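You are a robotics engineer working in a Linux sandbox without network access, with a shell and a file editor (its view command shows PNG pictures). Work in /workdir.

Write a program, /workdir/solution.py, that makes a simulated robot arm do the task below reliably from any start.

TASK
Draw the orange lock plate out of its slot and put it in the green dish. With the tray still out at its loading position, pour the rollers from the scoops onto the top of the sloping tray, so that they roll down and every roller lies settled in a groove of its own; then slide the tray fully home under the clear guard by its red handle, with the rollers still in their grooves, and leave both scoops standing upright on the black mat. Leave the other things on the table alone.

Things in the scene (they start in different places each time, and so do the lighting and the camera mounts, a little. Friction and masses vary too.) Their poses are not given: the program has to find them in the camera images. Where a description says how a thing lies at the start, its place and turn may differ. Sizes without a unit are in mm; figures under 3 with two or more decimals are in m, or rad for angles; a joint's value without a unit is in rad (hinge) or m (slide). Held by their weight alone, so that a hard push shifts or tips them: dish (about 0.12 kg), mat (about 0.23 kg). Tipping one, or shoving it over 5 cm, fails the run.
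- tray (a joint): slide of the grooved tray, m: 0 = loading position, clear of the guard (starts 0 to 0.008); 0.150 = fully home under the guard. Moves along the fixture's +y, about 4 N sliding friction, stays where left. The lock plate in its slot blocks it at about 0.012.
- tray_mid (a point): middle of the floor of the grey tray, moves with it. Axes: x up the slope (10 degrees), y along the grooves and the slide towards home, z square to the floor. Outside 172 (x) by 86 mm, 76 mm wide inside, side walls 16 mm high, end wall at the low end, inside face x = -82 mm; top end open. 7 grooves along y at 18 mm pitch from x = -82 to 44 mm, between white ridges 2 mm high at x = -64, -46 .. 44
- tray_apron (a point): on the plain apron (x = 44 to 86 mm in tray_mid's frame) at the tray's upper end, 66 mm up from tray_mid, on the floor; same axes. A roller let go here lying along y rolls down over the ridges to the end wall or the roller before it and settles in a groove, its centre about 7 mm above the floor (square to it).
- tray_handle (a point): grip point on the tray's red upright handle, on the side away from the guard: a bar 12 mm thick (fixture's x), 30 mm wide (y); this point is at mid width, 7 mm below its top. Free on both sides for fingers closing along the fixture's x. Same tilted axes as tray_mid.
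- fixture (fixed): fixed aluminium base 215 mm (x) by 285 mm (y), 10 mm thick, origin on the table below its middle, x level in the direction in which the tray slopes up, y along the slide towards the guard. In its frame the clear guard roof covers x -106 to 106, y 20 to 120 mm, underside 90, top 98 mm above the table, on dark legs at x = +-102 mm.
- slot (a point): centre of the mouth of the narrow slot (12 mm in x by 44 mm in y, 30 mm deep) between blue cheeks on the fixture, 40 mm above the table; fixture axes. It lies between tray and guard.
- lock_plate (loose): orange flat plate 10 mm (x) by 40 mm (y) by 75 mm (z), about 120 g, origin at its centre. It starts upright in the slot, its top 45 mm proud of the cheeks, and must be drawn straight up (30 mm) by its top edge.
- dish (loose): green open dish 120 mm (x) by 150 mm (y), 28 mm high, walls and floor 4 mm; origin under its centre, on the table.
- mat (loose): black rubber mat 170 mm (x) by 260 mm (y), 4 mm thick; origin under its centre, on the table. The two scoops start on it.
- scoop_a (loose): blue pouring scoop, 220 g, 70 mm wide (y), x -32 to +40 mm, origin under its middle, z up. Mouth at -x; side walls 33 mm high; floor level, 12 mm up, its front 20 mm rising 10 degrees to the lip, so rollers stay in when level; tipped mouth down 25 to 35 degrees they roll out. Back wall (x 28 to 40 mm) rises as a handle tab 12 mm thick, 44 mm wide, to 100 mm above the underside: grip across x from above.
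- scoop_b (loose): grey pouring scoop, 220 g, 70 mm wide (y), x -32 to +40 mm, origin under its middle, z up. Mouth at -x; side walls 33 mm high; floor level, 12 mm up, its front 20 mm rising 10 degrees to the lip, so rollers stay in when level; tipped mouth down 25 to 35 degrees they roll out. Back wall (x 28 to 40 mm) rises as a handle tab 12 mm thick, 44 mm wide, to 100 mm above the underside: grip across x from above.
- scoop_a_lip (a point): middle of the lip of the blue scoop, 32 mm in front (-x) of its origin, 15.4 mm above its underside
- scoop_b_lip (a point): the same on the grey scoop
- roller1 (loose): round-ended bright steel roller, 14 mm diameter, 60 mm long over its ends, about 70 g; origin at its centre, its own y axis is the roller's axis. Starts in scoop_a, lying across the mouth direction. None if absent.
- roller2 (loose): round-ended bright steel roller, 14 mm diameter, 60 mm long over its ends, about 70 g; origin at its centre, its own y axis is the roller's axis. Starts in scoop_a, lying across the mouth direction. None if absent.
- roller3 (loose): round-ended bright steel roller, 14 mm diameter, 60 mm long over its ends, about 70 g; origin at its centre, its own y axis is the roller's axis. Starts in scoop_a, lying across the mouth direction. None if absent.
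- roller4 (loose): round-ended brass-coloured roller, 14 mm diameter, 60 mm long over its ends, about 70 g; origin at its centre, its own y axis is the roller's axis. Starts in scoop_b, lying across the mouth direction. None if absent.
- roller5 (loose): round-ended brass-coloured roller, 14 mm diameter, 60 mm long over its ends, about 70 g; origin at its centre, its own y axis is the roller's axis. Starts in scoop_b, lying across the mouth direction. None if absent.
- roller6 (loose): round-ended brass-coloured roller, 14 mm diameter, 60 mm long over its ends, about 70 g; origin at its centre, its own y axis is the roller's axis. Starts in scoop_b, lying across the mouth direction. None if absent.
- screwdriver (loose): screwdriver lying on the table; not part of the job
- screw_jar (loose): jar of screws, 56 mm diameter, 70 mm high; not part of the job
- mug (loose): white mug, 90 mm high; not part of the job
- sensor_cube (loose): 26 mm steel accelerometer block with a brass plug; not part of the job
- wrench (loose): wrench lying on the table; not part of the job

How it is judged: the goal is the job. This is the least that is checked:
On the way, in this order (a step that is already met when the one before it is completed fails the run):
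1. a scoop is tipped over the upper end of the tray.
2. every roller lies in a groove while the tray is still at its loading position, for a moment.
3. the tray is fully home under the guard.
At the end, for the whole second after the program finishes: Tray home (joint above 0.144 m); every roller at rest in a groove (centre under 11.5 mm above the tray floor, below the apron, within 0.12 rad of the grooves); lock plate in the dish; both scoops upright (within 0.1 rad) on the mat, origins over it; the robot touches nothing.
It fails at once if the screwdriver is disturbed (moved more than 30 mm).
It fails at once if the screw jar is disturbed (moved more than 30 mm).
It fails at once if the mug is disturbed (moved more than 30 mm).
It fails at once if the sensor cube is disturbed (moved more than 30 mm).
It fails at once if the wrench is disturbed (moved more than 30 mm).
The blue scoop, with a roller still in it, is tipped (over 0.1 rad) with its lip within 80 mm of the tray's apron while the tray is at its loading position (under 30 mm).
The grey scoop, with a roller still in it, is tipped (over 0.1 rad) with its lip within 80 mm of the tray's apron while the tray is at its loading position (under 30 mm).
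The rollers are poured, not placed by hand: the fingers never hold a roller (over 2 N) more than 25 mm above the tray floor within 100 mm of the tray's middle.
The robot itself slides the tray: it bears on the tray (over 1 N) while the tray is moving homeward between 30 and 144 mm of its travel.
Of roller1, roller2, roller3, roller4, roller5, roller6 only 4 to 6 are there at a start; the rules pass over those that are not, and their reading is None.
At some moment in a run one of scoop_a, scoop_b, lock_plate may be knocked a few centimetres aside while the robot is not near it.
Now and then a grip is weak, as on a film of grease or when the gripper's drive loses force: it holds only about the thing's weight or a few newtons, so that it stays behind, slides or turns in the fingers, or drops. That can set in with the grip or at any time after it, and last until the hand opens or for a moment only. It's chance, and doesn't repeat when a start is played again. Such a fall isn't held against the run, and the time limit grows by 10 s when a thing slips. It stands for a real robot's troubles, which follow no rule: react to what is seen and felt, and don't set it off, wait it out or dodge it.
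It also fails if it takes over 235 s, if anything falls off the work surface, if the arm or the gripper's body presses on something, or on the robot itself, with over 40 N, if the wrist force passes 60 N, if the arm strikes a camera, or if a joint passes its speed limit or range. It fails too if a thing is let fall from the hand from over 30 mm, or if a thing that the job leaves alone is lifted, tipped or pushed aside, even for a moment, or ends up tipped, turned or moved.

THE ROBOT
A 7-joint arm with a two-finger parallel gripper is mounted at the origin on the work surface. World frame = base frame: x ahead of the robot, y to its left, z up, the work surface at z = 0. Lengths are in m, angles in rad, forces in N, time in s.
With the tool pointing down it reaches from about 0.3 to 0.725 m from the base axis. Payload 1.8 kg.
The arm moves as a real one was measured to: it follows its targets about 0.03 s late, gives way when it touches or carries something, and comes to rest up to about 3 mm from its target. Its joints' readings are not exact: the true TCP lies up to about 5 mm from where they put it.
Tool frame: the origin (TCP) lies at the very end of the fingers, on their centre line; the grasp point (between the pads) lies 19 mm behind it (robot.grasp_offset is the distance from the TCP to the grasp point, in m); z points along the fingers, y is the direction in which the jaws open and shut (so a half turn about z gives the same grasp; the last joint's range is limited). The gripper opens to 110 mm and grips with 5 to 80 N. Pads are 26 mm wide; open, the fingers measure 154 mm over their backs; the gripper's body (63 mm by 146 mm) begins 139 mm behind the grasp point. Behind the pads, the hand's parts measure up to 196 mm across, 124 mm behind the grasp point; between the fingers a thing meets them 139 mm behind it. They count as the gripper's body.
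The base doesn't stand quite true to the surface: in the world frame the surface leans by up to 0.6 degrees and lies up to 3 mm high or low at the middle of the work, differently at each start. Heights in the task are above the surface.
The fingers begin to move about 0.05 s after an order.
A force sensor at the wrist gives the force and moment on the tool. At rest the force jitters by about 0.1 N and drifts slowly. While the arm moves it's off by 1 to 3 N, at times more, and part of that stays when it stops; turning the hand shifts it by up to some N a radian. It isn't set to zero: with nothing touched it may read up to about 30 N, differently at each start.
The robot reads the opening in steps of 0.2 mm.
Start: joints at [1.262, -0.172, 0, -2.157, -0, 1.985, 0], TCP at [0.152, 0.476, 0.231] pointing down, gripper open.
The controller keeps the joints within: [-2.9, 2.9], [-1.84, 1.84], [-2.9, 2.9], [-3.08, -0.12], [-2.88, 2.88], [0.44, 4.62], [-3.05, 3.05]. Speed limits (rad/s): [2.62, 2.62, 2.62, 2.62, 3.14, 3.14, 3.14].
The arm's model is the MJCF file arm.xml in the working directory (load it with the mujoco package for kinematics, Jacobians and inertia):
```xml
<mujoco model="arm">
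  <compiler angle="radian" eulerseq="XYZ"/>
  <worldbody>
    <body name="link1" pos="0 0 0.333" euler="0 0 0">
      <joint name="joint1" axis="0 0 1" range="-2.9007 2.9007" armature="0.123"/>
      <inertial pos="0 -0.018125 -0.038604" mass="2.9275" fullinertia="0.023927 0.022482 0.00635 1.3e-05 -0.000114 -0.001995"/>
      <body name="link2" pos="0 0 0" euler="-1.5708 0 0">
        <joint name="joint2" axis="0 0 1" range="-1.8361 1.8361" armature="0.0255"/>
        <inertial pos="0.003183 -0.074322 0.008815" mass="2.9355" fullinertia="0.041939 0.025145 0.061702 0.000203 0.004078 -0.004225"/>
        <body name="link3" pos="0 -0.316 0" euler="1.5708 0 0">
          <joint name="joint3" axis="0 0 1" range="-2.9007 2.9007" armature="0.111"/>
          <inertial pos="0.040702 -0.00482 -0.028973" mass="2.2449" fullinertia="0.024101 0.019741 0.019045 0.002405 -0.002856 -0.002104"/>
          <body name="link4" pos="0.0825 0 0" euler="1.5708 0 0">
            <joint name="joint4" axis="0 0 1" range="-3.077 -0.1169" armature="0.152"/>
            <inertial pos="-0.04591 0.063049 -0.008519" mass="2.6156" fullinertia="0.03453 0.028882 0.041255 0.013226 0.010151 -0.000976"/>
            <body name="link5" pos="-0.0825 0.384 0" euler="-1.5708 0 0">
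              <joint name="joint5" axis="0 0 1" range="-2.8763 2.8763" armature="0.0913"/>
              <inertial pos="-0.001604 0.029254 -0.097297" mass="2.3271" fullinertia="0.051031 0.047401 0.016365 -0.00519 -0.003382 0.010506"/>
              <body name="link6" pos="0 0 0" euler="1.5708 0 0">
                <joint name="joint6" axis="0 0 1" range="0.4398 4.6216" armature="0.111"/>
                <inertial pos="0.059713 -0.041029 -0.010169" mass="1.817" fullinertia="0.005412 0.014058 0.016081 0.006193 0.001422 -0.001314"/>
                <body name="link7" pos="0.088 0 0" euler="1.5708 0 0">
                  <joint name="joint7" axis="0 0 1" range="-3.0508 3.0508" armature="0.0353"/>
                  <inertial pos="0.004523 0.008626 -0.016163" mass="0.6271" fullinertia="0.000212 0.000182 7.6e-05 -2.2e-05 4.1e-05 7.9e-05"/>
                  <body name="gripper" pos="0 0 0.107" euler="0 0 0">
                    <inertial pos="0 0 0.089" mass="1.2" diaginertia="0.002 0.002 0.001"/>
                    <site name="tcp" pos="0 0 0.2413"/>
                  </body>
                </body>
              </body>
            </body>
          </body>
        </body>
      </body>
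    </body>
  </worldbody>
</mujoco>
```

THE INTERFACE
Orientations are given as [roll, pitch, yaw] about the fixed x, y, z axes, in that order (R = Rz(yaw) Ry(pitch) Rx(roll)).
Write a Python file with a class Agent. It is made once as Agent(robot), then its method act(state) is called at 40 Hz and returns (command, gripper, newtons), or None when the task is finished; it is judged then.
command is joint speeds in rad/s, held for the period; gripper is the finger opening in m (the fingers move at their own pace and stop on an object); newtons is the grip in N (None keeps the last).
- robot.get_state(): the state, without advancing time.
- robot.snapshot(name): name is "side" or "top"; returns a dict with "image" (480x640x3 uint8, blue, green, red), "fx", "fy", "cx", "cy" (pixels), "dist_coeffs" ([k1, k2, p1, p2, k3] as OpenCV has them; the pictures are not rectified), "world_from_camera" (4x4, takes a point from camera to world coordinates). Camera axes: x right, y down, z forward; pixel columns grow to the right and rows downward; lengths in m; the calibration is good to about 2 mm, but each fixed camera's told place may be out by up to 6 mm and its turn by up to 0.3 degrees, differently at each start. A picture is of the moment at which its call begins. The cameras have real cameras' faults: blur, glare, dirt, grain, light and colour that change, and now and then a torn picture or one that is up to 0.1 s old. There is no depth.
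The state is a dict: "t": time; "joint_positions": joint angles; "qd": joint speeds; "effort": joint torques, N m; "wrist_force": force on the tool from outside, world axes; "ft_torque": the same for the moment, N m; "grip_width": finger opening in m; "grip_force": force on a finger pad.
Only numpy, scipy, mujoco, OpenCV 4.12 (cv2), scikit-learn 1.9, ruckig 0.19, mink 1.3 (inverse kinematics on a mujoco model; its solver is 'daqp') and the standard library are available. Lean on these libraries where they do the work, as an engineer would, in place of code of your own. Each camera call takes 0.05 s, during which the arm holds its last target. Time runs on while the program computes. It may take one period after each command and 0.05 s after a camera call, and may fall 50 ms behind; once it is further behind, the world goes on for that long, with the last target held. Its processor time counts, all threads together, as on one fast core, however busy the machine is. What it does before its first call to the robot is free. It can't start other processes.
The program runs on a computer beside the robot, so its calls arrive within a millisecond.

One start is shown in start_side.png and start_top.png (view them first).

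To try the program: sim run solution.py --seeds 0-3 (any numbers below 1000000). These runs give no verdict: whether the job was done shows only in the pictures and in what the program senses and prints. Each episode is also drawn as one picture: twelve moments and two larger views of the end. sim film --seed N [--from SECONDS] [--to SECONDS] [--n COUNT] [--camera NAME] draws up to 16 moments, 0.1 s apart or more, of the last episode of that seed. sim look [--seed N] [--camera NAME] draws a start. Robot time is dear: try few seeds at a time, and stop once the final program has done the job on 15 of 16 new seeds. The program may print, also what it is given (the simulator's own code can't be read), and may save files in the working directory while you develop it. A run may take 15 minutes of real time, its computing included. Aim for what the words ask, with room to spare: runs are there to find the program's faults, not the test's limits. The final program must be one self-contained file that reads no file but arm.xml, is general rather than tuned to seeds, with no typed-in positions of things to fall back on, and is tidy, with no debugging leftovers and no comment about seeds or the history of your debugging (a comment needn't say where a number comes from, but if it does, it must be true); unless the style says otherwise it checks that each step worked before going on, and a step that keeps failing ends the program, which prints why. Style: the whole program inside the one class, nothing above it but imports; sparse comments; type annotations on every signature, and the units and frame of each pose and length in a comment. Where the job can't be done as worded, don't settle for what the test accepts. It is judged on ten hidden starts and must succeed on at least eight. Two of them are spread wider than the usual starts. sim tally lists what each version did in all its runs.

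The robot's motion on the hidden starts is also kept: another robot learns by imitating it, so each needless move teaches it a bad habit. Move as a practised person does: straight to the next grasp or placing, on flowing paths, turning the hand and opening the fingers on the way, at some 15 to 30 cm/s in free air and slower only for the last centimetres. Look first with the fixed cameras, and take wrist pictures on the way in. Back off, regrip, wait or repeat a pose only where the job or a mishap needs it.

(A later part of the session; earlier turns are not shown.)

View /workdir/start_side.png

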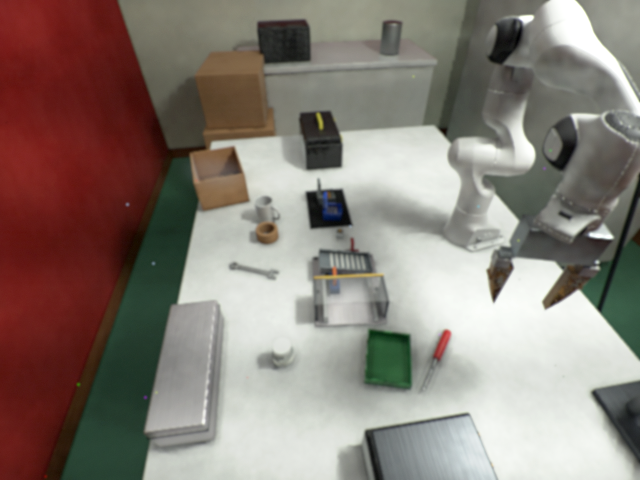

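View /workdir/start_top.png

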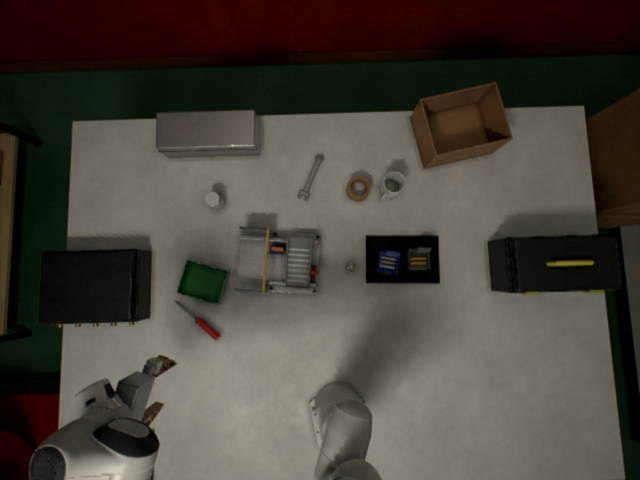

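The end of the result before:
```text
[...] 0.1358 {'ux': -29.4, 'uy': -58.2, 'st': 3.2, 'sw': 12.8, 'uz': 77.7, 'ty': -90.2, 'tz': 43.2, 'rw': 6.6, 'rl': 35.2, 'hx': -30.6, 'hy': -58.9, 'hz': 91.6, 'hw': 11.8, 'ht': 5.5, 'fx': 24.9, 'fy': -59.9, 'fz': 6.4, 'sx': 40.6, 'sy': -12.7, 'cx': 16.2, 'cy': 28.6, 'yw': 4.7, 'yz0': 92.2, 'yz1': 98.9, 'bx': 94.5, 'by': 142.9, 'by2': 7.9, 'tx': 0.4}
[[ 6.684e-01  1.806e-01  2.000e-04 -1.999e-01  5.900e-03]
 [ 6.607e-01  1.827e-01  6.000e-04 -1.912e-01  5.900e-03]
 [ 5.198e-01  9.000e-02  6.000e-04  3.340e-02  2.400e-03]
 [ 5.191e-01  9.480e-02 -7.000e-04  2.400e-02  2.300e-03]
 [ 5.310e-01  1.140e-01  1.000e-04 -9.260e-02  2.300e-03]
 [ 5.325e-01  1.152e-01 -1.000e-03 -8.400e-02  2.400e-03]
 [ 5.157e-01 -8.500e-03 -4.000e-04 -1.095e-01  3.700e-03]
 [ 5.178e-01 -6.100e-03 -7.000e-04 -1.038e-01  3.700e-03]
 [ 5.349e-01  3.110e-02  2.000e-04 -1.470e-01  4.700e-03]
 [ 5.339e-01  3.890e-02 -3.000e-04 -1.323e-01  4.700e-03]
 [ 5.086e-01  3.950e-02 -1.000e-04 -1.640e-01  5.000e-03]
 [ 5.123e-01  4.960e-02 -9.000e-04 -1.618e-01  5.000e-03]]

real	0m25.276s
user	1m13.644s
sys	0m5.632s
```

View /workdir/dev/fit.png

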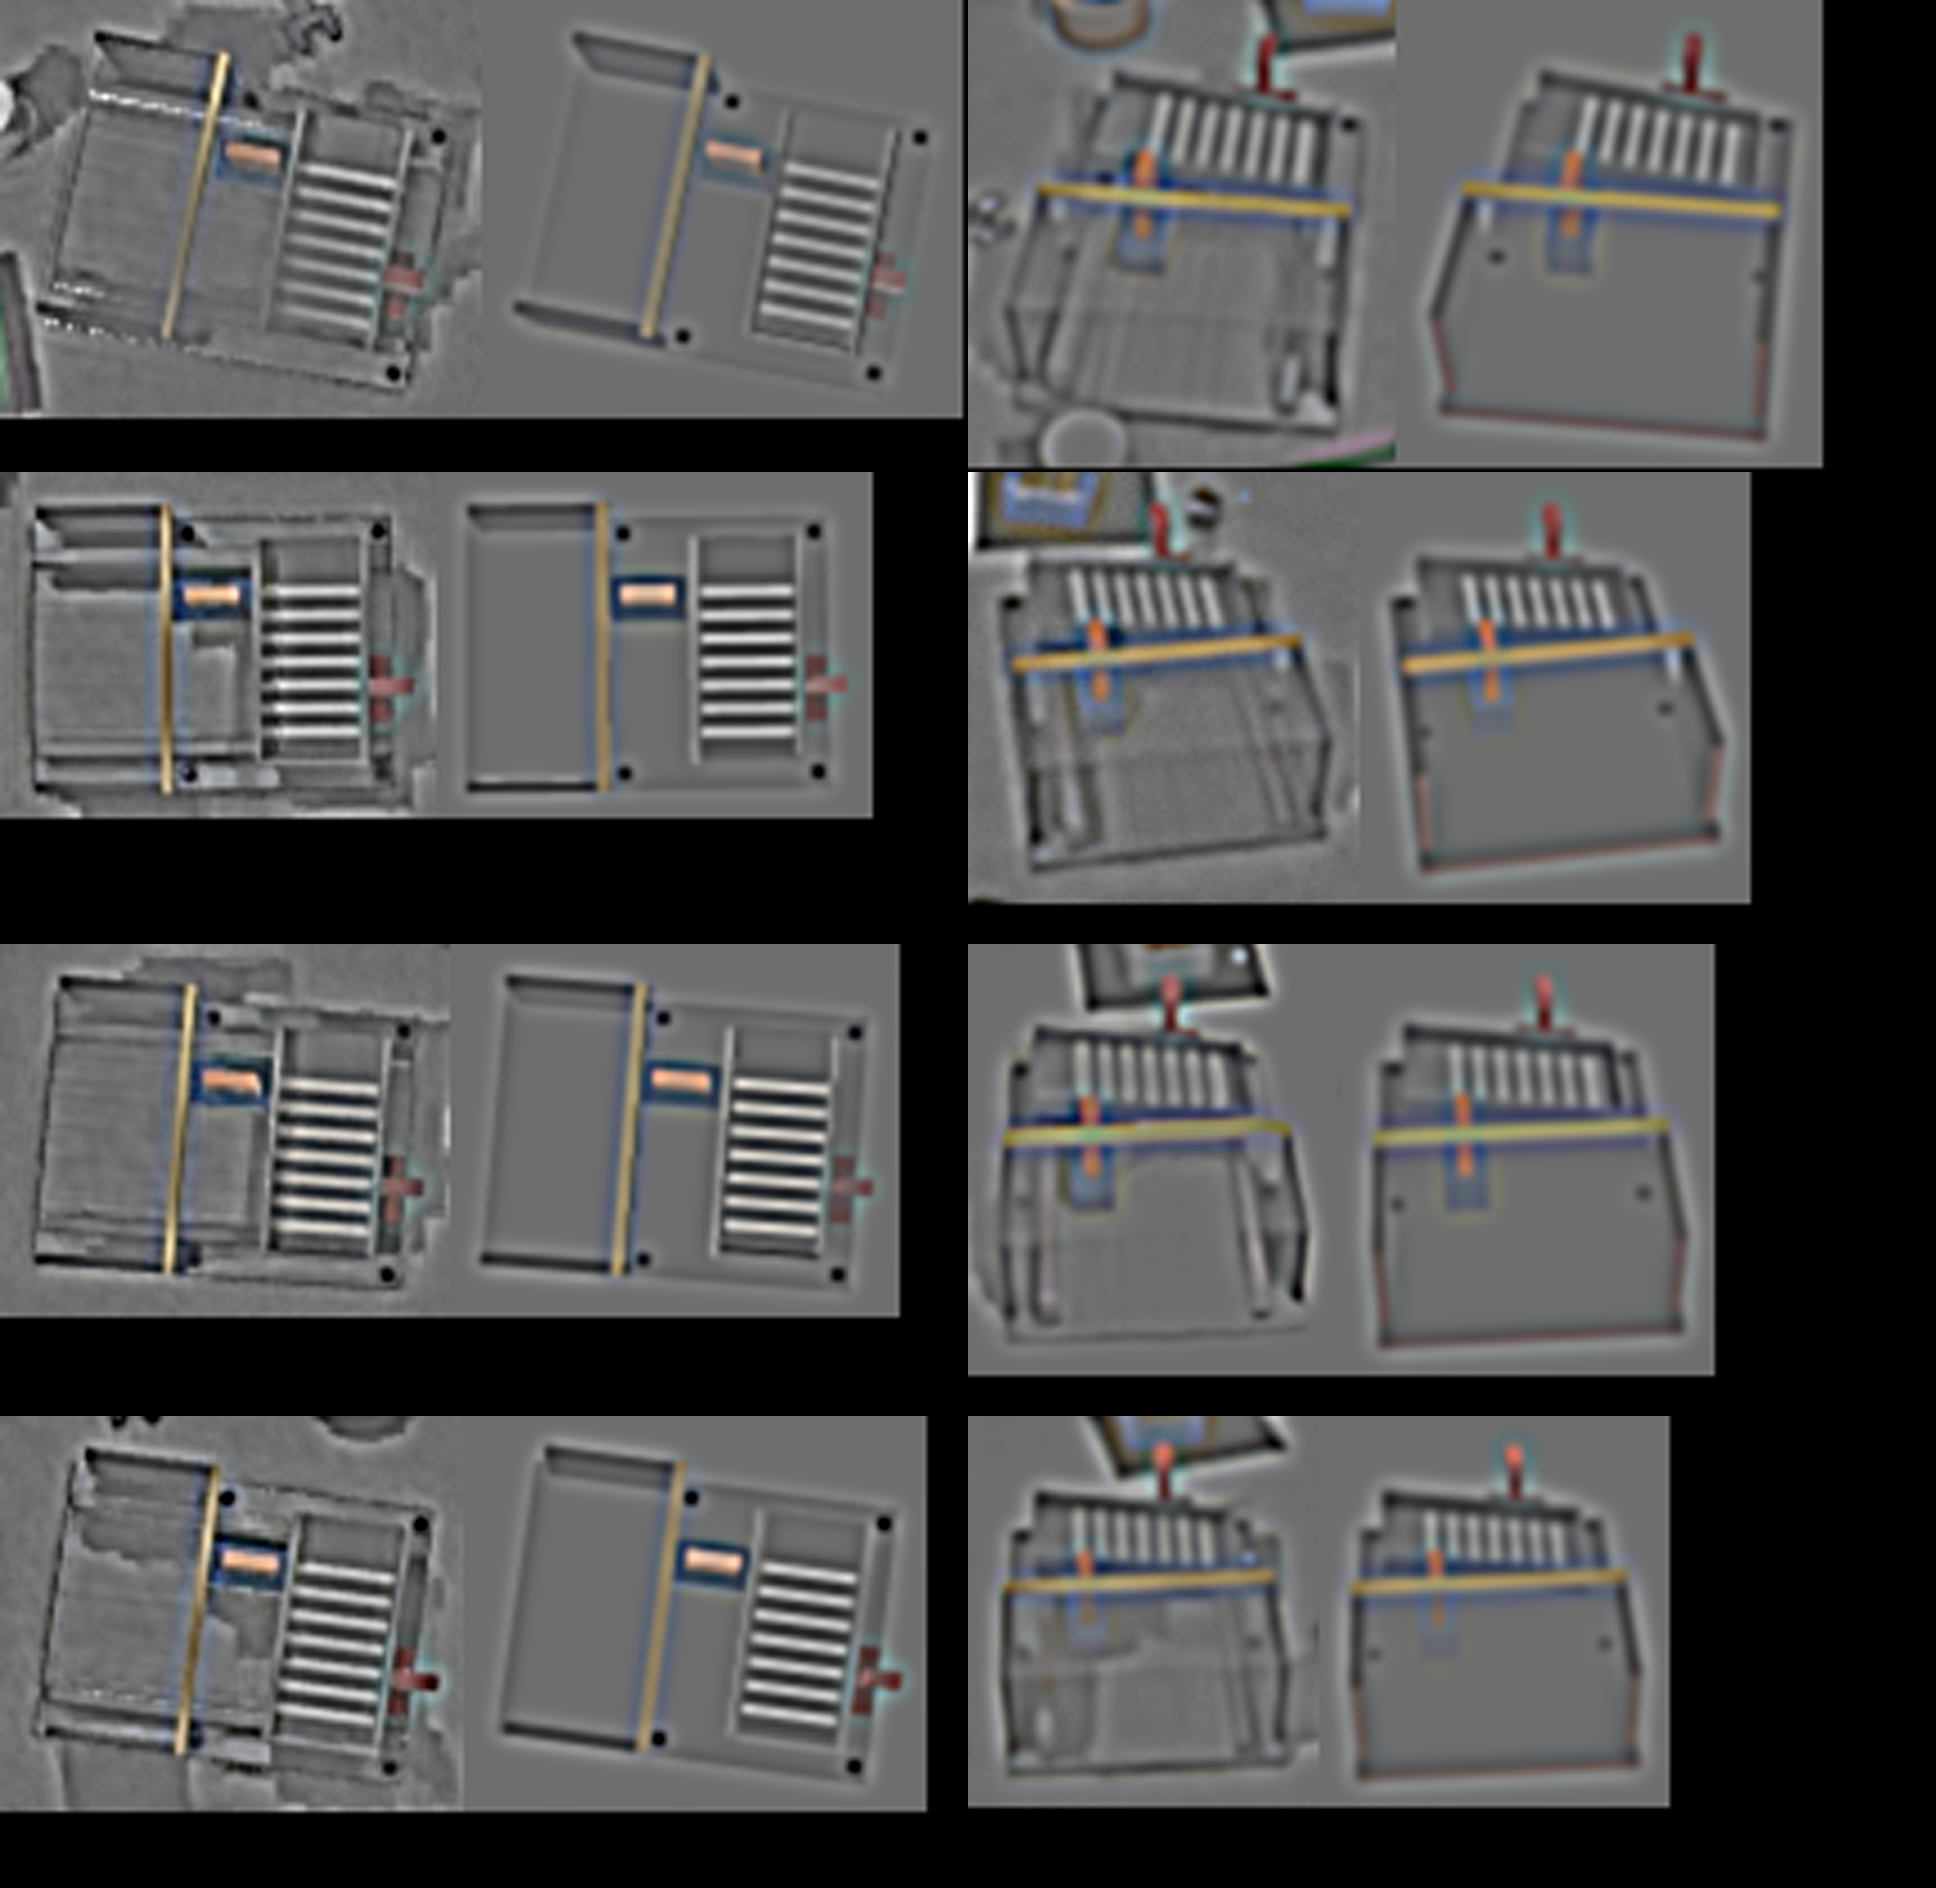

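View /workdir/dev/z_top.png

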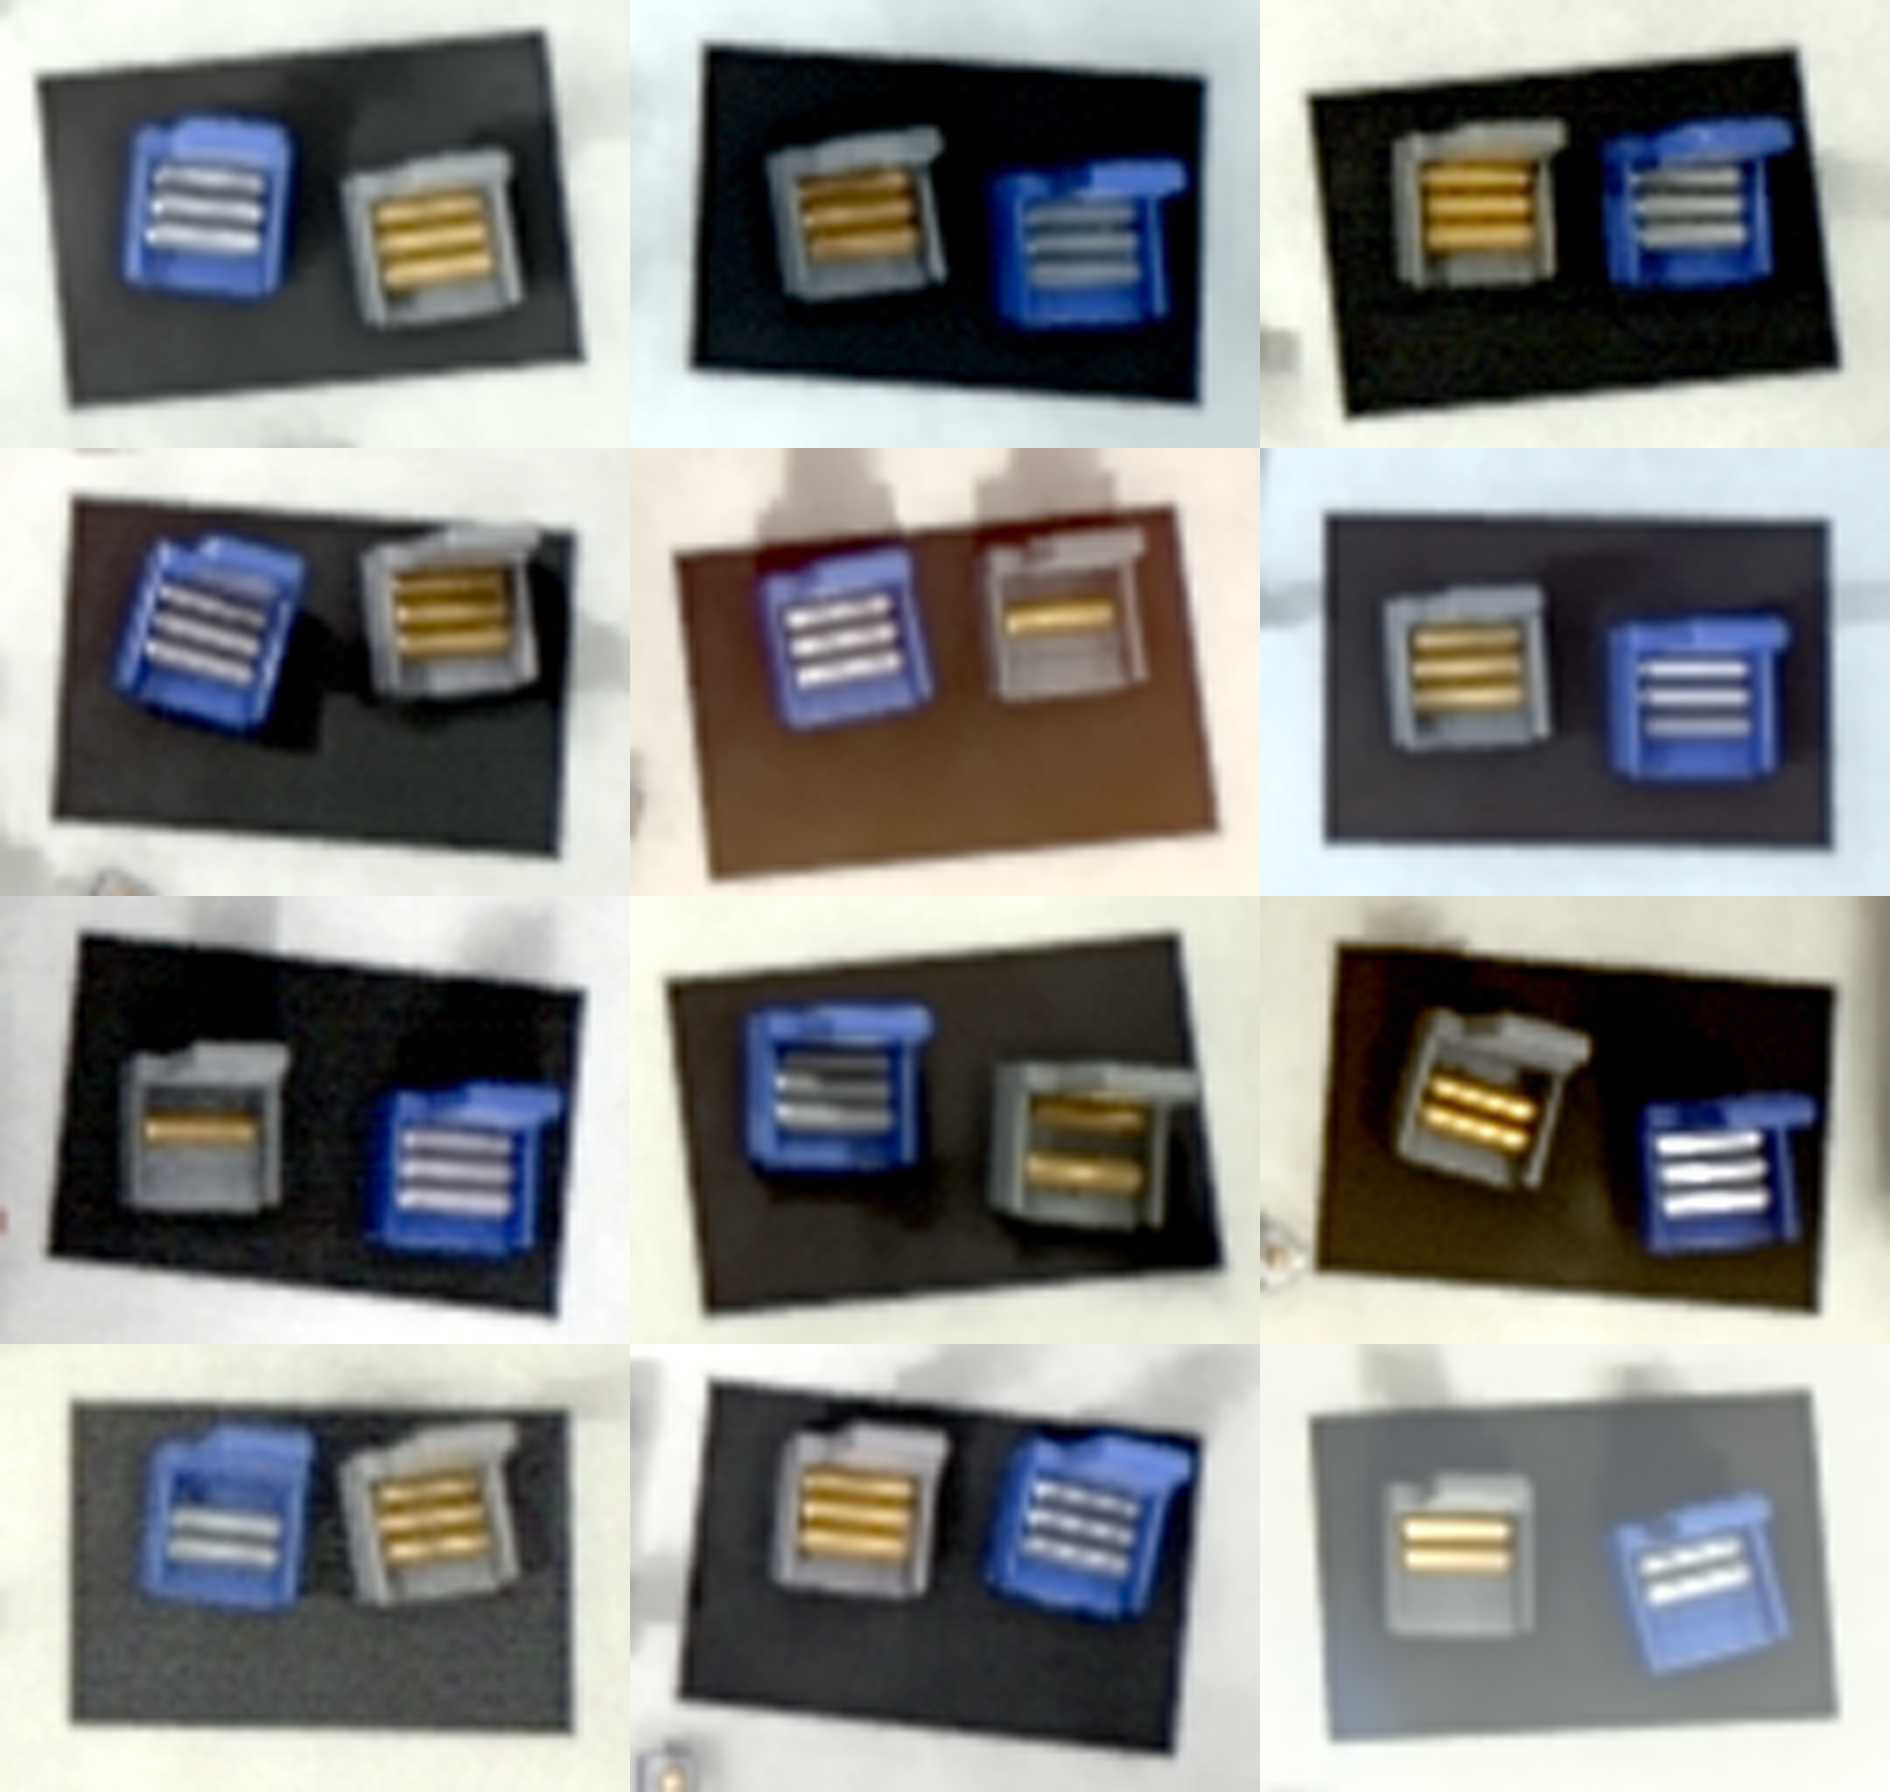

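```bash
cd /workdir; cat > dev/p_head.py <<'E'
from collections import deque
from collections.abc import Callable, Generator, Sequence
from typing import Any

import cv2
import mink
import mujoco
import numpy as np
import ruckig
from scipy.spatial.transform import Rotation


class Agent:
    """Unlocks the tray, pours both scoops of rollers into it and slides it home.

    A pose is [x, y, z, roll, pitch, yaw] in m and rad, in the world frame unless noted.
    The hand frame has z up the fingers and x along the jaws, so that it is parallel to
    the frame of the scoop, plate or handle being gripped.
    """

    Steps = Generator[None, None, Any]  # a coroutine that yields once a control period
    View = dict[str, Any]  # a snapshot with a white-balanced float image
    Parts = list[tuple[int, np.ndarray]]  # boxes, back to front: (paint, 8 world corners in m)

    class Failed(Exception):
        pass

    DT = 0.025  # s
    SLOPE = np.radians(10)

    # Fixture frame, m; measured from pictures.
    TRAY_MID = np.array([0.0, -0.090, 0.043])  # at the loading position
    HANDLE_TOP = np.array([-0.030, -0.148, 0.093])  # at the loading position
    PLATE_TOP = np.array([0.0405, -0.013, 0.085])
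    TRAVEL = 0.150

    # Scoop frame, m.
    TAB_TOP = np.array([0.034, 0.0, 0.100])
    TOE = np.array([-0.032, 0.0, 0.0])  # middle of the bottom edge under the lip
    MAT_TOP = 0.004  # m above the table

    # Paints of the model boxes and their rough colours (blue, green, red; table = 1).
    (TABLE, BASE, SCREW, RED, GREY, RIDGE, WALL, NEAR_WALL, CHEEK, ORANGE, LEG, YELLOW, GREEN,
     BLACK, BLUE, TAB, STRIPE) = range(17)
    COLOURS = {TABLE: (1, 1, 1), BASE: (.75, .75, .75), SCREW: (.1, .1, .1), RED: (.2, .2, .7),
               GREY: (.5, .5, .5), RIDGE: (1.05, 1.05, 1.05), WALL: (.6, .6, .6),
               NEAR_WALL: (.6, .6, .6), CHEEK: (.45, .2, .15), ORANGE: (.35, .55, 1.1),
               LEG: (.45, .45, .45), YELLOW: (.45, .85, 1.1), GREEN: (.3, .65, .25),
               BLACK: (.1, .1, .1), BLUE: (.7, .3, .15)}
    # Colour to (brightness, red - green, yellow - blue).
    OPPONENT = np.float32([[.33, .33, .33], [0, -1.2, 1.2], [-1, .5, .5]]).T
    CORNERS = np.array([[i, j, k] for i in (0, 1) for j in (0, 1) for k in (0, 1)])
    FACES = np.array([[0, 1, 3, 2], [4, 6, 7, 5], [0, 4, 5, 1], [2, 3, 7, 6], [0, 2, 6, 4],
                      [1, 5, 7, 3]])
E
cat > dev/p_vis.py <<'E'

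    # ------------------------------------------------------------------ geometry

    @staticmethod
    def rotation(pose: np.ndarray) -> np.ndarray:
        return Rotation.from_euler("xyz", pose[3:6]).as_matrix()

    def at(self, pose: np.ndarray, offset: Sequence[float]) -> np.ndarray:
        """The pose moved by an offset (m) in its own frame."""
        return np.r_[pose[:3] + self.rotation(pose) @ offset, pose[3:6]]

    @staticmethod
    def level(xy_yaw: Sequence[float], z: float = 0.0) -> np.ndarray:
        """The level pose at world x, y (m) and yaw (rad), z m high."""
        return np.array([xy_yaw[0], xy_yaw[1], z, 0.0, 0.0, xy_yaw[2]])

    def tray_pose(self, fixture: np.ndarray) -> np.ndarray:
        """Pose of tray_mid, from the fixture's [world x, y (m), yaw (rad), slide (m)]."""
        pose = self.at(self.level(fixture), self.TRAY_MID + [0, fixture[3], 0])
        pose[4] = -self.SLOPE
        return pose

    def boxes(self, pose: np.ndarray, rows: Sequence[Sequence[float]]) -> Parts:
        """Rows are (paint, x0, x1, y0, y1, z0, z1) in mm in the frame of the pose."""
        table = np.array(rows, float)
        corners = np.where(self.CORNERS, table[:, None, 2::2], table[:, None, 1::2]) / 1000
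        return list(zip(table[:, 0].astype(int), corners @ self.rotation(pose).T + pose[:3]))

    def fixture_model(self, fixture: np.ndarray, locked: bool = True) -> Parts:
        base, tray = self.level(fixture), self.tray_pose(fixture)
        handle = self.at(base, self.HANDLE_TOP + [0, fixture[3], 0])
        plate = self.at(base, self.PLATE_TOP)
        slot = [(self.CHEEK, -16, 16, -28, 28, -75, -45), (self.ORANGE, -5, 5, -20, 20, -45, 0)]
        return (self.boxes(base, [(self.BASE, -107, 107, -152, 132, 0, 10)]
                           + [(self.SCREW, x - 4.5, x + 4.5, y - 4.5, y + 4.5, 10, 12)
                              for x in (-94.5, 94.5) for y in (-143, 8)])
                + self.boxes(plate, slot if locked else slot[:1])
                + self.boxes(handle, [(self.RED, -22, 28, -2, 15, -53, -48),
                                      (self.RED, -5, 5, -13, 13, -48, 0)])
                + self.boxes(tray, [(self.GREY, -86, 86, -43, 43, -6, 0)]
                             + [(self.RIDGE, x - 3.3, x + 3.3, -36, 36, .9, 1)
                                for x in range(-64, 45, 18)]
                             + [(self.WALL, -86, 86, -43, -38, 0, 16),
                                (self.WALL, -86, -82, -38, 38, 0, 16),
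                                (self.NEAR_WALL, -86, 86, 38, 43, -6, 16)])
                + self.boxes(base, [(self.LEG, x - 4, x + 4, 20, 120, 10, 90) for x in (-102, 102)]
                             + [(self.YELLOW, -106, 106, 15.5, 24.5, 92, 99)]))

    def dish_model(self, dish: np.ndarray) -> Parts:
        return self.boxes(self.level(dish), [(self.GREEN, -60, 60, -75, 75, 0, 28)])

    def mat_model(self, mat: np.ndarray) -> Parts:
        return self.boxes(self.level(mat), [(self.BLACK, -85, 85, -130, 130, 0, 4)])

    def scoop_model(self, pose: np.ndarray, paint: int) -> Parts:
        """The stripes stand for whatever rollers lie in it."""
        return self.boxes(pose, [(paint, -32, 40, -35, 35, 0, 13)]
                          + [(self.STRIPE + i, -19 + 5.8 * i, -13.2 + 5.8 * i, -27, 27, 21, 22)
                             for i in range(8)]
                          + [(self.WALL, -32, 28, -35, -32, 0, 33), (self.WALL, 28, 40, -35, 35, 0, 33),
                             (self.NEAR_WALL, -32, 40, 32, 35, 0, 33), (self.TAB, 28, 40, -22, 22, 33, 100)])

    # -------------------------------------------------------------------- vision

    @staticmethod
    def project(view: View, points: np.ndarray) -> np.ndarray:
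        """Pixels of world points (m)."""
        camera = np.linalg.inv(view["world_from_camera"])
        local = points @ camera[:3, :3].T + camera[:3, 3]
        flat = local[..., :2] / local[..., 2:]
        flat = flat * (1 + view["dist_coeffs"][0] * (flat ** 2).sum(-1, keepdims=True))
        return flat * [view["fx"], view["fy"]] + [view["cx"], view["cy"]]

    @staticmethod
    def unproject(view: View, pixel: np.ndarray, z: float) -> np.ndarray:
        """World point (m) seen at a pixel, given that it is z m high."""
        matrix = np.array([[view["fx"], 0, view["cx"]], [0, view["fy"], view["cy"]], [0, 0, 1]])
        flat = cv2.undistortPoints(np.float64([[pixel]]), matrix, view["dist_coeffs"])[0, 0]
        camera = view["world_from_camera"]
        ray = camera[:3, :3] @ np.r_[flat, 1]
        return camera[:3, 3] + ray * (z - camera[2, 3]) / ray[2]

    def window(self, view: View, points: np.ndarray, margin: int) -> tuple[slice, slice]:
        """Rows and columns of the picture around world points (m); margin in pixels."""
        pixels = self.project(view, np.reshape(points, (-1, 3)))
        size = np.array(view["image"].shape[1::-1])
        low = np.clip(np.floor(pixels.min(0)).astype(int) - margin, 0, size - 8)
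        high = np.clip(np.ceil(pixels.max(0)).astype(int) + margin, low + 8, size)
        return slice(low[1], high[1]), slice(low[0], high[0])

    def look(self, camera: str, frames: int = 1) -> View:
        shots = [self.robot.snapshot(camera) for _ in range(frames)]
        view = dict(shots[-1], blur=0.75 if camera == "top" else 1.2)
        image = view["image"]
        if frames == 3:
            a, b = shots[0]["image"], shots[1]["image"]
            image = np.maximum(np.minimum(a, b), np.minimum(np.maximum(a, b), image))
        table = image[self.window(view, self.WORK_AREA, 0)][::3, ::3]
        view["image"] = image * np.float32(1 / np.maximum(np.percentile(table, 65, axis=(0, 1)), 1))
        return view

    def draw(self, view: View, parts: Parts, window: tuple[slice, slice], fine: int) -> np.ndarray:
        """Picture of face labels (6 * paint + face), `fine` times finer than the camera's."""
        rows, cols = window
        labels = np.zeros(((rows.stop - rows.start) * fine, (cols.stop - cols.start) * fine), np.uint8)
        pixels = self.project(view, np.array([corners for _, corners in parts]))
        quads = ((pixels - [cols.start, rows.start] + .5) * fine - .5)[:, self.FACES]
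        a, b = quads[:, :, 2] - quads[:, :, 0], quads[:, :, 3] - quads[:, :, 1]
        quads = np.round(quads * 16).astype(np.int32, order="C")
        for box, face in zip(*np.nonzero(a[..., 0] * b[..., 1] < a[..., 1] * b[..., 0])):
            cv2.fillConvexPoly(labels, quads[box, face], int(6 * parts[box][0] + face), cv2.LINE_8, 4)
        return labels

    @staticmethod
    def shade(labels: np.ndarray, colours: np.ndarray, fine: int, blur: float) -> np.ndarray:
        image = cv2.LUT(cv2.merge([labels] * 3), np.float32(colours).reshape(256, 1, 3))
        image = cv2.resize(image, None, fx=1 / fine, fy=1 / fine, interpolation=cv2.INTER_AREA)
        return cv2.GaussianBlur(image, (0, 0), blur)

    @staticmethod
    def detail(image: np.ndarray, scale: float) -> np.ndarray:
        """Drops shading that is smoother than `scale` pixels."""
        return image - cv2.GaussianBlur(image, (0, 0), scale).reshape(image.shape)

    def search(self, view: View, model: Callable[[np.ndarray], Parts], area: np.ndarray,
               yaws: np.ndarray, scale: float, colours: dict[int, tuple] | None = None) -> Steps:
        """Template search over an area (world points, m); returns (score, [x, y, yaw]) per yaw."""
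        palette = np.ones((256, 3))
        for paint, colour in (self.COLOURS | (colours or {})).items():
            palette[6 * paint:6 * paint + 6] = colour
        middle = np.reshape(area, (-1, 3)).mean(0)
        found = []
        for yaw in yaws:
            parts = model(np.r_[middle[:2], yaw, 0])
            box = self.window(view, np.array([corners for _, corners in parts]), 4)
            template = self.shade(self.draw(view, parts, box, 2), palette @ self.OPPONENT, 2, view["blur"])
            if not found:
                region = self.window(view, area, int(0.75 * max(template.shape)))
                scene = self.detail(view["image"][region] @ self.OPPONENT, scale)
            scores = cv2.matchTemplate(scene, self.detail(template, scale), cv2.TM_CCOEFF_NORMED)
            _, score, _, corner = cv2.minMaxLoc(scores)
            shift = np.add(corner, [region[1].start - box[1].start, region[0].start - box[0].start])
            place = self.unproject(view, self.project(view, middle) + shift, middle[2])
            found.append((score, np.r_[place[:2], yaw]))
            yield from self.breathe()
        return sorted(found, key=lambda item: -item[0])

    def refine(self, view: View, model: Callable[[np.ndarray], Parts], guess: np.ndarray,
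               steps: Sequence[float], backdrop: Sequence[int] = (), rounds: int = 8) -> Steps:
        """Fits the model's parameters to the picture, each face taking the colour that suits it.

        Returns the parameters and the share of the picture's detail that the model explains.
        """
        fine, scale, noise = 5, 2.0, 0.05
        guess = np.array(guess, float)
        window = self.window(view, np.array([c for paint, c in model(guess) if paint not in backdrop]), 6)
        image = view["image"][window]
        height, width = image.shape[:2]
        seen = self.detail(image @ self.OPPONENT, scale).reshape(-1, 3)
        pixel = (np.arange(height * fine)[:, None] // fine) * width + np.arange(width * fine) // fine
        for _ in range(rounds):
            labels = self.draw(view, model(guess), window, fine)
            used = np.flatnonzero(np.bincount(labels.ravel()))
            index = np.zeros(256, int)
            index[used] = range(len(used))
            cover = np.bincount((pixel * len(used) + index[labels]).ravel(), minlength=seen.size // 3 * len(used))
            cover = np.float32(cover.reshape(height, width, -1)) / fine ** 2
            cover = cv2.GaussianBlur(cover, (0, 0), view["blur"]).reshape(cover.shape)
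            near = cover[..., ~np.isin(used // 6, [self.TABLE, *backdrop])].sum(-1).ravel() > 0.02
            basis, target = self.detail(cover, scale).reshape(-1, len(used))[near], seen[near]
            weights = np.ones_like(target)
            for _ in range(3):
                colours = np.stack([np.linalg.solve((basis.T * w) @ basis + 0.01 * np.eye(len(used)),
                                                    basis.T @ (w * y))
                                    for w, y in zip(weights.T, target.T)], 1)
                error = target - basis @ colours
                weights = 1 / (1 + (error / noise) ** 2)
            palette = np.zeros((256, 3))
            palette[used] = colours
            yield from self.breathe()
            slopes = []
            for step in np.diag(steps):
                plus, minus = (self.shade(self.draw(view, model(guess + s), window, fine), palette,
                                          fine, view["blur"]) for s in (step, -step))
                slopes.append(self.detail(plus - minus, scale).reshape(-1, 3)[near].ravel() / 2)
                yield from self.breathe()
            slopes = np.array(slopes)
            weighted = slopes * weights.ravel()
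            change = np.linalg.solve(weighted @ slopes.T + 1e-4 * np.eye(len(steps)), weighted @ error.ravel())
            guess += np.clip(1.3 * change, -3, 3) * steps
            if np.abs(change).max() < 0.1:
                break
        return guess, 1 - np.abs(error).sum() / max(np.abs(target).sum(), 1e-6)

    def find_fixture(self, view: View) -> Steps:
        area = self.WORK_AREA + [0, 0, 0.05]
        found = yield from self.search(view, self.fixture_model, area, np.radians(range(-60, 61, 6)), 3)
        fixture, fit = yield from self.refine(view, self.fixture_model, np.r_[found[0][1], 0.004],
                                              [.001, .001, .008, .001], (self.BASE, self.LEG), 12)
        return fixture, fit, found[0][0]

    def find_scoop(self, view: View, paint: int, area: np.ndarray, yaws: np.ndarray) -> Steps:
        body = self.COLOURS[paint]
        rollers = (.5, .45, .4) if paint == self.BLUE else (.3, .45, .55)
        colours = ({self.TABLE: self.COLOURS[self.BLACK], self.WALL: body, self.NEAR_WALL: body, self.TAB: body}
                   | {self.STRIPE + i: rollers for i in range(8)})
        mat = self.mat_model(self.mat)
        def model(scoop: np.ndarray) -> Agent.Parts:
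            return self.scoop_model(self.level(scoop, self.MAT_TOP), paint)
        found = yield from self.search(view, model, area, yaws, 8, colours)
        scoop, fit = yield from self.refine(view, lambda s: mat + model(s), found[0][1], [.001, .001, .025], (self.BLACK,), 12)
        return scoop, fit, found[0]
E
cat > dev/tv.py <<'E'
import pickle,time,sys
src=open('p_head.py').read()+"    WORK_AREA=np.array([[x,y,0.] for x in (.3,.72) for y in (-.45,.5)])\n"+open('p_vis.py').read()+"\n    def breathe(s):\n        return\n        yield\n"
exec(src); cv2.setNumThreads(1); np.set_printoptions(precision=4,suppress=True)
def run(g):
    try:
        while 1: next(g)
    except StopIteration as e: return e.value
class R:
    def __init__(s,i): s.d=pickle.load(open(f's{i}.pkl','rb')); s.k=0
    def snapshot(s,c): s.k+=1; return s.d[c][s.k%6]
for i in range(12):
    a=Agent(); a.robot=R(i); t=time.time(); v=a.look('top',3)
    f=run(a.find_fixture(v)); t1=time.time()
    d=run(a.search(v,a.dish_model,a.WORK_AREA+[0,0,.02],np.radians(range(-90,90,15)),12))[0]
    m=run(a.search(v,a.mat_model,a.WORK_AREA,np.radians(range(-90,90,10)),12))[0]
    m2=run(a.refine(v,a.mat_model,m[1],[.002,.002,.02])); a.mat=m2[0]; t2=time.time()
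    print(i,f,'\n  dish',d,'mat',m,m2)
    for rep in range(2):
      for p in (a.BLUE,a.GREY):
        area=np.array([c for _,c in a.mat_model(a.mat)])+[0,0,.02]
        print('   ',run(a.find_scoop(v,p,area,np.radians(range(-180,180,12)))))
      t3=time.time(); v=a.look('top',1)
    print('  t',round(t1-t,2),round(t2-t1,2),round((t3-t2)/4,2))
E
cd dev; OMP_NUM_THREADS=1 python tv.py | sed 's/np.float..//g;s/array//g'
```

```text
0 (([ 0.6694,  0.1823, -0.2015,  0.0047]), (0.45142382514580304), 0.4779109060764313) 
  dish (0.7166960835456848, ([0.5616, 0.4337, 0.2618])) mat (0.7457690834999084, ([ 0.5261, -0.1717,  0.1745])) (([ 0.5247, -0.1707,  0.0883]), (0.3190045411736284))
    (([ 0.5219, -0.1164, -0.1143]), (0.672691644712067), (0.7884767055511475, ([ 0.5217, -0.1155, -0.2094])))
    (([ 0.5067, -0.2282,  0.1245]), (0.6633296080321458), (0.8393772840499878, ([ 0.507 , -0.2288,  0.    ])))
    (([ 0.5219, -0.1164, -0.1143]), (0.6742265130590221), (0.7901709079742432, ([ 0.5217, -0.1155, -0.2094])))
    (([ 0.5066, -0.2282,  0.1243]), (0.6683656809484575), (0.8390841484069824, ([ 0.507 , -0.2288,  0.    ])))
  t 1.54 1.34 0.41
1 (([0.421 , 0.0189, 0.1778, 0.0037]), (0.6138508575359363), 0.6417192816734314) 
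  dish (0.7063567042350769, ([ 0.3723,  0.4306, -0.2618])) mat (0.7789040803909302, ([ 0.4739, -0.3511, -0.1745])) (([ 0.4756, -0.3475, -0.0964]), (0.2974459999524939))
    (([ 0.4575, -0.4049,  0.0116]), (0.6172735119070307), (0.7709532380104065, ([ 0.457 , -0.4059,  0.    ])))
    (([ 0.474 , -0.2951,  0.0848]), (0.5766106993273479), (0.8232547044754028, ([ 0.4731, -0.295 ,  0.    ])))
    (([ 0.4576, -0.4049,  0.0105]), (0.6152881141045641), (0.7705169320106506, ([ 0.457 , -0.4059,  0.    ])))
    (([ 0.4739, -0.2951,  0.0833]), (0.5706441800247833), (0.8235321640968323, ([ 0.4731, -0.295 ,  0.    ])))
  t 1.15 1.18 0.36
2 (([ 0.5089,  0.0393, -0.1636,  0.0069]), (0.5549599382742408), 0.5393133163452148) 
  dish (0.721272349357605, ([0.5266, 0.3131, 0.    ])) mat (0.8172208070755005, ([ 0.5229, -0.3421,  0.1745])) (([ 0.5231, -0.3406,  0.1185]), (0.31944058085024996))
    (([ 0.5302, -0.3928,  0.0388]), (0.5758160419056312), (0.7414412498474121, ([ 0.531 , -0.3906,  0.    ])))
    (([ 0.5286, -0.2844,  0.0376]), (0.5460677041207797), (0.7827991247177124, ([ 0.5293, -0.2838,  0.    ])))
    (([ 0.53  , -0.393 ,  0.0351]), (0.553723611036067), (0.7425205707550049, ([ 0.5311, -0.3941,  0.    ])))
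    (([ 0.5286, -0.2844,  0.0393]), (0.5335109950368548), (0.7829096913337708, ([ 0.5293, -0.2838,  0.    ])))
  t 0.99 1.07 0.44
3 (([0.5205, 0.0901, 0.03  , 0.0024]), (0.5752015104277695), 0.5463578104972839) 
  dish (0.6275336146354675, ([ 0.5128,  0.3636, -0.2618])) mat (0.7714764475822449, ([ 0.5594, -0.2561,  0.    ])) (([ 0.5589, -0.2538, -0.046 ]), (0.31968451530815245))
    (([ 0.5713, -0.1935, -0.264 ]), (0.6150355512934718), (0.7242009043693542, ([ 0.5716, -0.1943, -0.2094])))
    (([ 0.5713, -0.1935, -0.264 ]), (0.6150355512915986), (0.6049997210502625, ([ 0.5716, -0.1943, -0.2094])))
    (([ 0.5713, -0.1935, -0.2646]), (0.6174719268926383), (0.7214764356613159, ([ 0.5716, -0.1943, -0.2094])))
    (([ 0.5713, -0.1935, -0.2646]), (0.6174719268885611), (0.6054700016975403, ([ 0.5716, -0.1943, -0.2094])))
  t 1.12 1.31 0.42
4 (([ 0.5643,  0.1185, -0.1752,  0.0068]), (0.5020431767815824), 0.5745304226875305) 
  dish (0.7953018546104431, ([0.4632, 0.4265, 0.    ])) mat (0.7468908429145813, ([ 0.4812, -0.2637,  0.1745])) (([ 0.4792, -0.2635,  0.11  ]), (0.3590235389588742))
    (([ 0.5066, -0.2076, -2.951 ]), (0.5936198292184705), (0.6884416937828064, ([ 0.5066, -0.208 , -2.9322])))
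    (([ 0.5992, -0.265 ,  1.6561]), (0.32255821711240296), (0.550369143486023, ([ 0.5991, -0.2653,  1.6755])))
    (([ 0.5066, -0.2076, -2.9503]), (0.5903456033689604), (0.6811748147010803, ([ 0.5066, -0.208 , -2.9322])))
    (([ 0.6007, -0.2667,  1.6477]), (0.28494676894816007), (0.5626945495605469, ([ 0.6027, -0.2688,  1.6755])))
  t 1.4 1.32 0.42
5 (([ 0.5313,  0.1142, -0.0919,  0.002 ]), (0.626467256396025), 0.7011180520057678) 
  dish (0.6445662379264832, ([0.5612, 0.4036, 0.    ])) mat (0.7784436941146851, ([ 0.4635, -0.2356,  0.    ])) (([ 0.463 , -0.2334, -0.02  ]), (0.27629471370397685))
    (([ 0.4482, -0.2849, -0.0091]), (0.6382143603267476), (0.804850697517395, ([ 0.4483, -0.285 ,  0.    ])))
    (([ 0.4636, -0.173 ,  0.0333]), (0.6442829130286387), (0.8435779213905334, ([ 0.4639, -0.1743,  0.    ])))
    (([ 0.4482, -0.2849, -0.0091]), (0.6412308321777453), (0.8069505095481873, ([ 0.4483, -0.285 ,  0.    ])))
    (([ 0.4636, -0.173 ,  0.0336]), (0.6466799915660566), (0.8442533016204834, ([ 0.4639, -0.1743,  0.    ])))
  t 1.18 0.94 0.29
6 (([ 0.5482, -0.0116, -0.0519,  0.0088]), (0.5486488825015118), 0.4911641478538513) 
  dish (0.796764612197876, ([ 0.3739,  0.3869, -0.2618])) mat (0.7846240997314453, ([ 0.568 , -0.3373, -0.1745])) (([ 0.5663, -0.3364, -0.1061]), (0.32185479416669005))
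    (([ 0.5361, -0.3981, -0.0539]), (0.6069839804376664), (0.650584876537323, ([ 0.5356, -0.3989,  0.    ])))
    (([ 0.5544, -0.2721, -0.005 ]), (0.6086297164940712), (0.7676418423652649, ([ 0.555 , -0.2734,  0.    ])))
    (([ 0.5361, -0.3982, -0.0573]), (0.5807493714123683), (0.6472805738449097, ([ 0.5356, -0.3989,  0.    ])))
    (([ 0.5544, -0.2721, -0.0085]), (0.5783590098675598), (0.7525850534439087, ([ 0.555 , -0.2734,  0.    ])))
  t 0.84 1.0 0.35
7 (([ 0.516 , -0.0085, -0.1088,  0.0039]), (0.5873736983847252), 0.6396768093109131) 
  dish (0.7853948473930359, ([ 0.524 ,  0.2693, -0.2618])) mat (0.860107421875, ([ 0.4309, -0.3723,  0.1745])) (([ 0.4309, -0.371 ,  0.1294]), (0.2944519184332459))
    (([ 0.4417, -0.3107, -0.0093]), (0.6221201072407978), (0.7694360017776489, ([ 0.4428, -0.3135,  0.    ])))
    (([ 0.4246, -0.438 ,  1.42  ]), (0.20309888027274747), (0.6338440775871277, ([ 0.4261, -0.4349,  1.4661])))
    (([ 0.4416, -0.3106, -0.0083]), (0.6132765557457751), (0.7719196081161499, ([ 0.4428, -0.3135,  0.    ])))
    (([ 0.4246, -0.4394,  1.4189]), (0.19980319213423492), (0.6313449740409851, ([ 0.4261, -0.4349,  1.4661])))
  t 0.91 1.09 0.34
8 (([0.4854, 0.1805, 0.1099, 0.0091]), (0.5090913332015561), 0.6028536558151245) 
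  dish (0.8041262626647949, ([ 0.4731,  0.4114, -0.2618])) mat (0.6860604882240295, ([ 0.4625, -0.3724, -0.1745])) (([ 0.4635, -0.3703, -0.0652]), (0.30530407104767443))
    (([ 0.4369, -0.431 ,  0.0969]), (0.562629751483544), (0.4790545105934143, ([ 0.437 , -0.4304,  0.2094])))
    (([ 0.4702, -0.3123, -0.2682]), (0.5394523198896533), (0.6906011700630188, ([ 0.4693, -0.3173, -0.2094])))
    (([ 0.4369, -0.431 ,  0.0952]), (0.5694315078218977), (0.4641847312450409, ([ 0.437 , -0.4304,  0.2094])))
    (([ 0.4702, -0.3124, -0.264 ]), (0.5155646498068945), (0.684360682964325, ([ 0.4693, -0.3173, -0.2094])))
  t 0.98 0.93 0.35
9 (([0.5434, 0.1106, 0.1064, 0.008 ]), (0.5320646470047242), 0.687171995639801) 
  dish (0.7785579562187195, ([ 0.5836,  0.4005, -0.2618])) mat (0.7616308331489563, ([ 0.5774, -0.2831,  0.    ])) (([ 0.5751, -0.2795, -0.0436]), (0.28664550760316887))
    (([ 0.5891, -0.2257, -0.1306]), (0.5935646265845482), (0.7137430310249329, ([ 0.5872, -0.2269,  0.    ])))
    (([ 0.5991, -0.3297, -3.0246]), (0.4033951300404661), (0.7250480055809021, ([ 0.5988, -0.3305, -3.1416])))
    (([ 0.5889, -0.2256, -0.1303]), (0.5652168788549232), (0.7066024541854858, ([ 0.5872, -0.2269,  0.    ])))
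    (([ 0.5991, -0.33  , -3.0277]), (0.4046152118193487), (0.7230554819107056, ([ 0.5988, -0.3305, -3.1416])))
  t 0.89 1.04 0.38
10 (([ 0.5354,  0.031 , -0.1472,  0.0053]), (0.6329193885778877), 0.5257716774940491) 
  dish (0.8042903542518616, ([0.5247, 0.2908, 0.    ])) mat (0.698826253414154, ([ 0.5396, -0.2986, -0.1745])) (([ 0.54  , -0.2959, -0.0939]), (0.2760655239739642))
    (([ 0.5554, -0.3598, -0.2013]), (0.6716788779055121), (0.6571381688117981, ([ 0.5557, -0.3595,  0.    ])))
    (([ 0.5572, -0.2461, -0.0842]), (0.6485709370280652), (0.7947864532470703, ([ 0.5565, -0.2461,  0.    ])))
    (([ 0.5554, -0.3598, -0.2022]), (0.6767293720289458), (0.6552455425262451, ([ 0.5557, -0.3595,  0.    ])))
    (([ 0.5572, -0.2461, -0.084 ]), (0.6533522366872668), (0.7945709824562073, ([ 0.5565, -0.2461,  0.    ])))
  t 1.15 1.0 0.41
11 (([ 0.5974,  0.1412, -0.1855,  0.0035]), (0.5617509715347346), 0.6290778517723083) 
  dish (0.7648844718933105, ([0.4178, 0.4367, 0.    ])) mat (0.675832211971283, ([ 0.4976, -0.2214,  0.    ])) (([ 0.4986, -0.221 ,  0.0363]), (0.3070622527483673))
    (([ 0.4828, -0.28  ,  0.2277]), (0.6536426111877227), (0.7346790432929993, ([ 0.4842, -0.2835,  0.2094])))
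    (([ 0.4956, -0.1587, -0.0169]), (0.6372779148471757), (0.6794528961181641, ([ 0.4955, -0.1613,  0.    ])))
    (([ 0.4827, -0.28  ,  0.2271]), (0.6435583370919856), (0.7127766013145447, ([ 0.4842, -0.2835,  0.2094])))
    (([ 0.4957, -0.1588, -0.0179]), (0.6569598053839951), (0.6573622226715088, ([ 0.4955, -0.1613,  0.    ])))
  t 1.4 0.92 0.35
```

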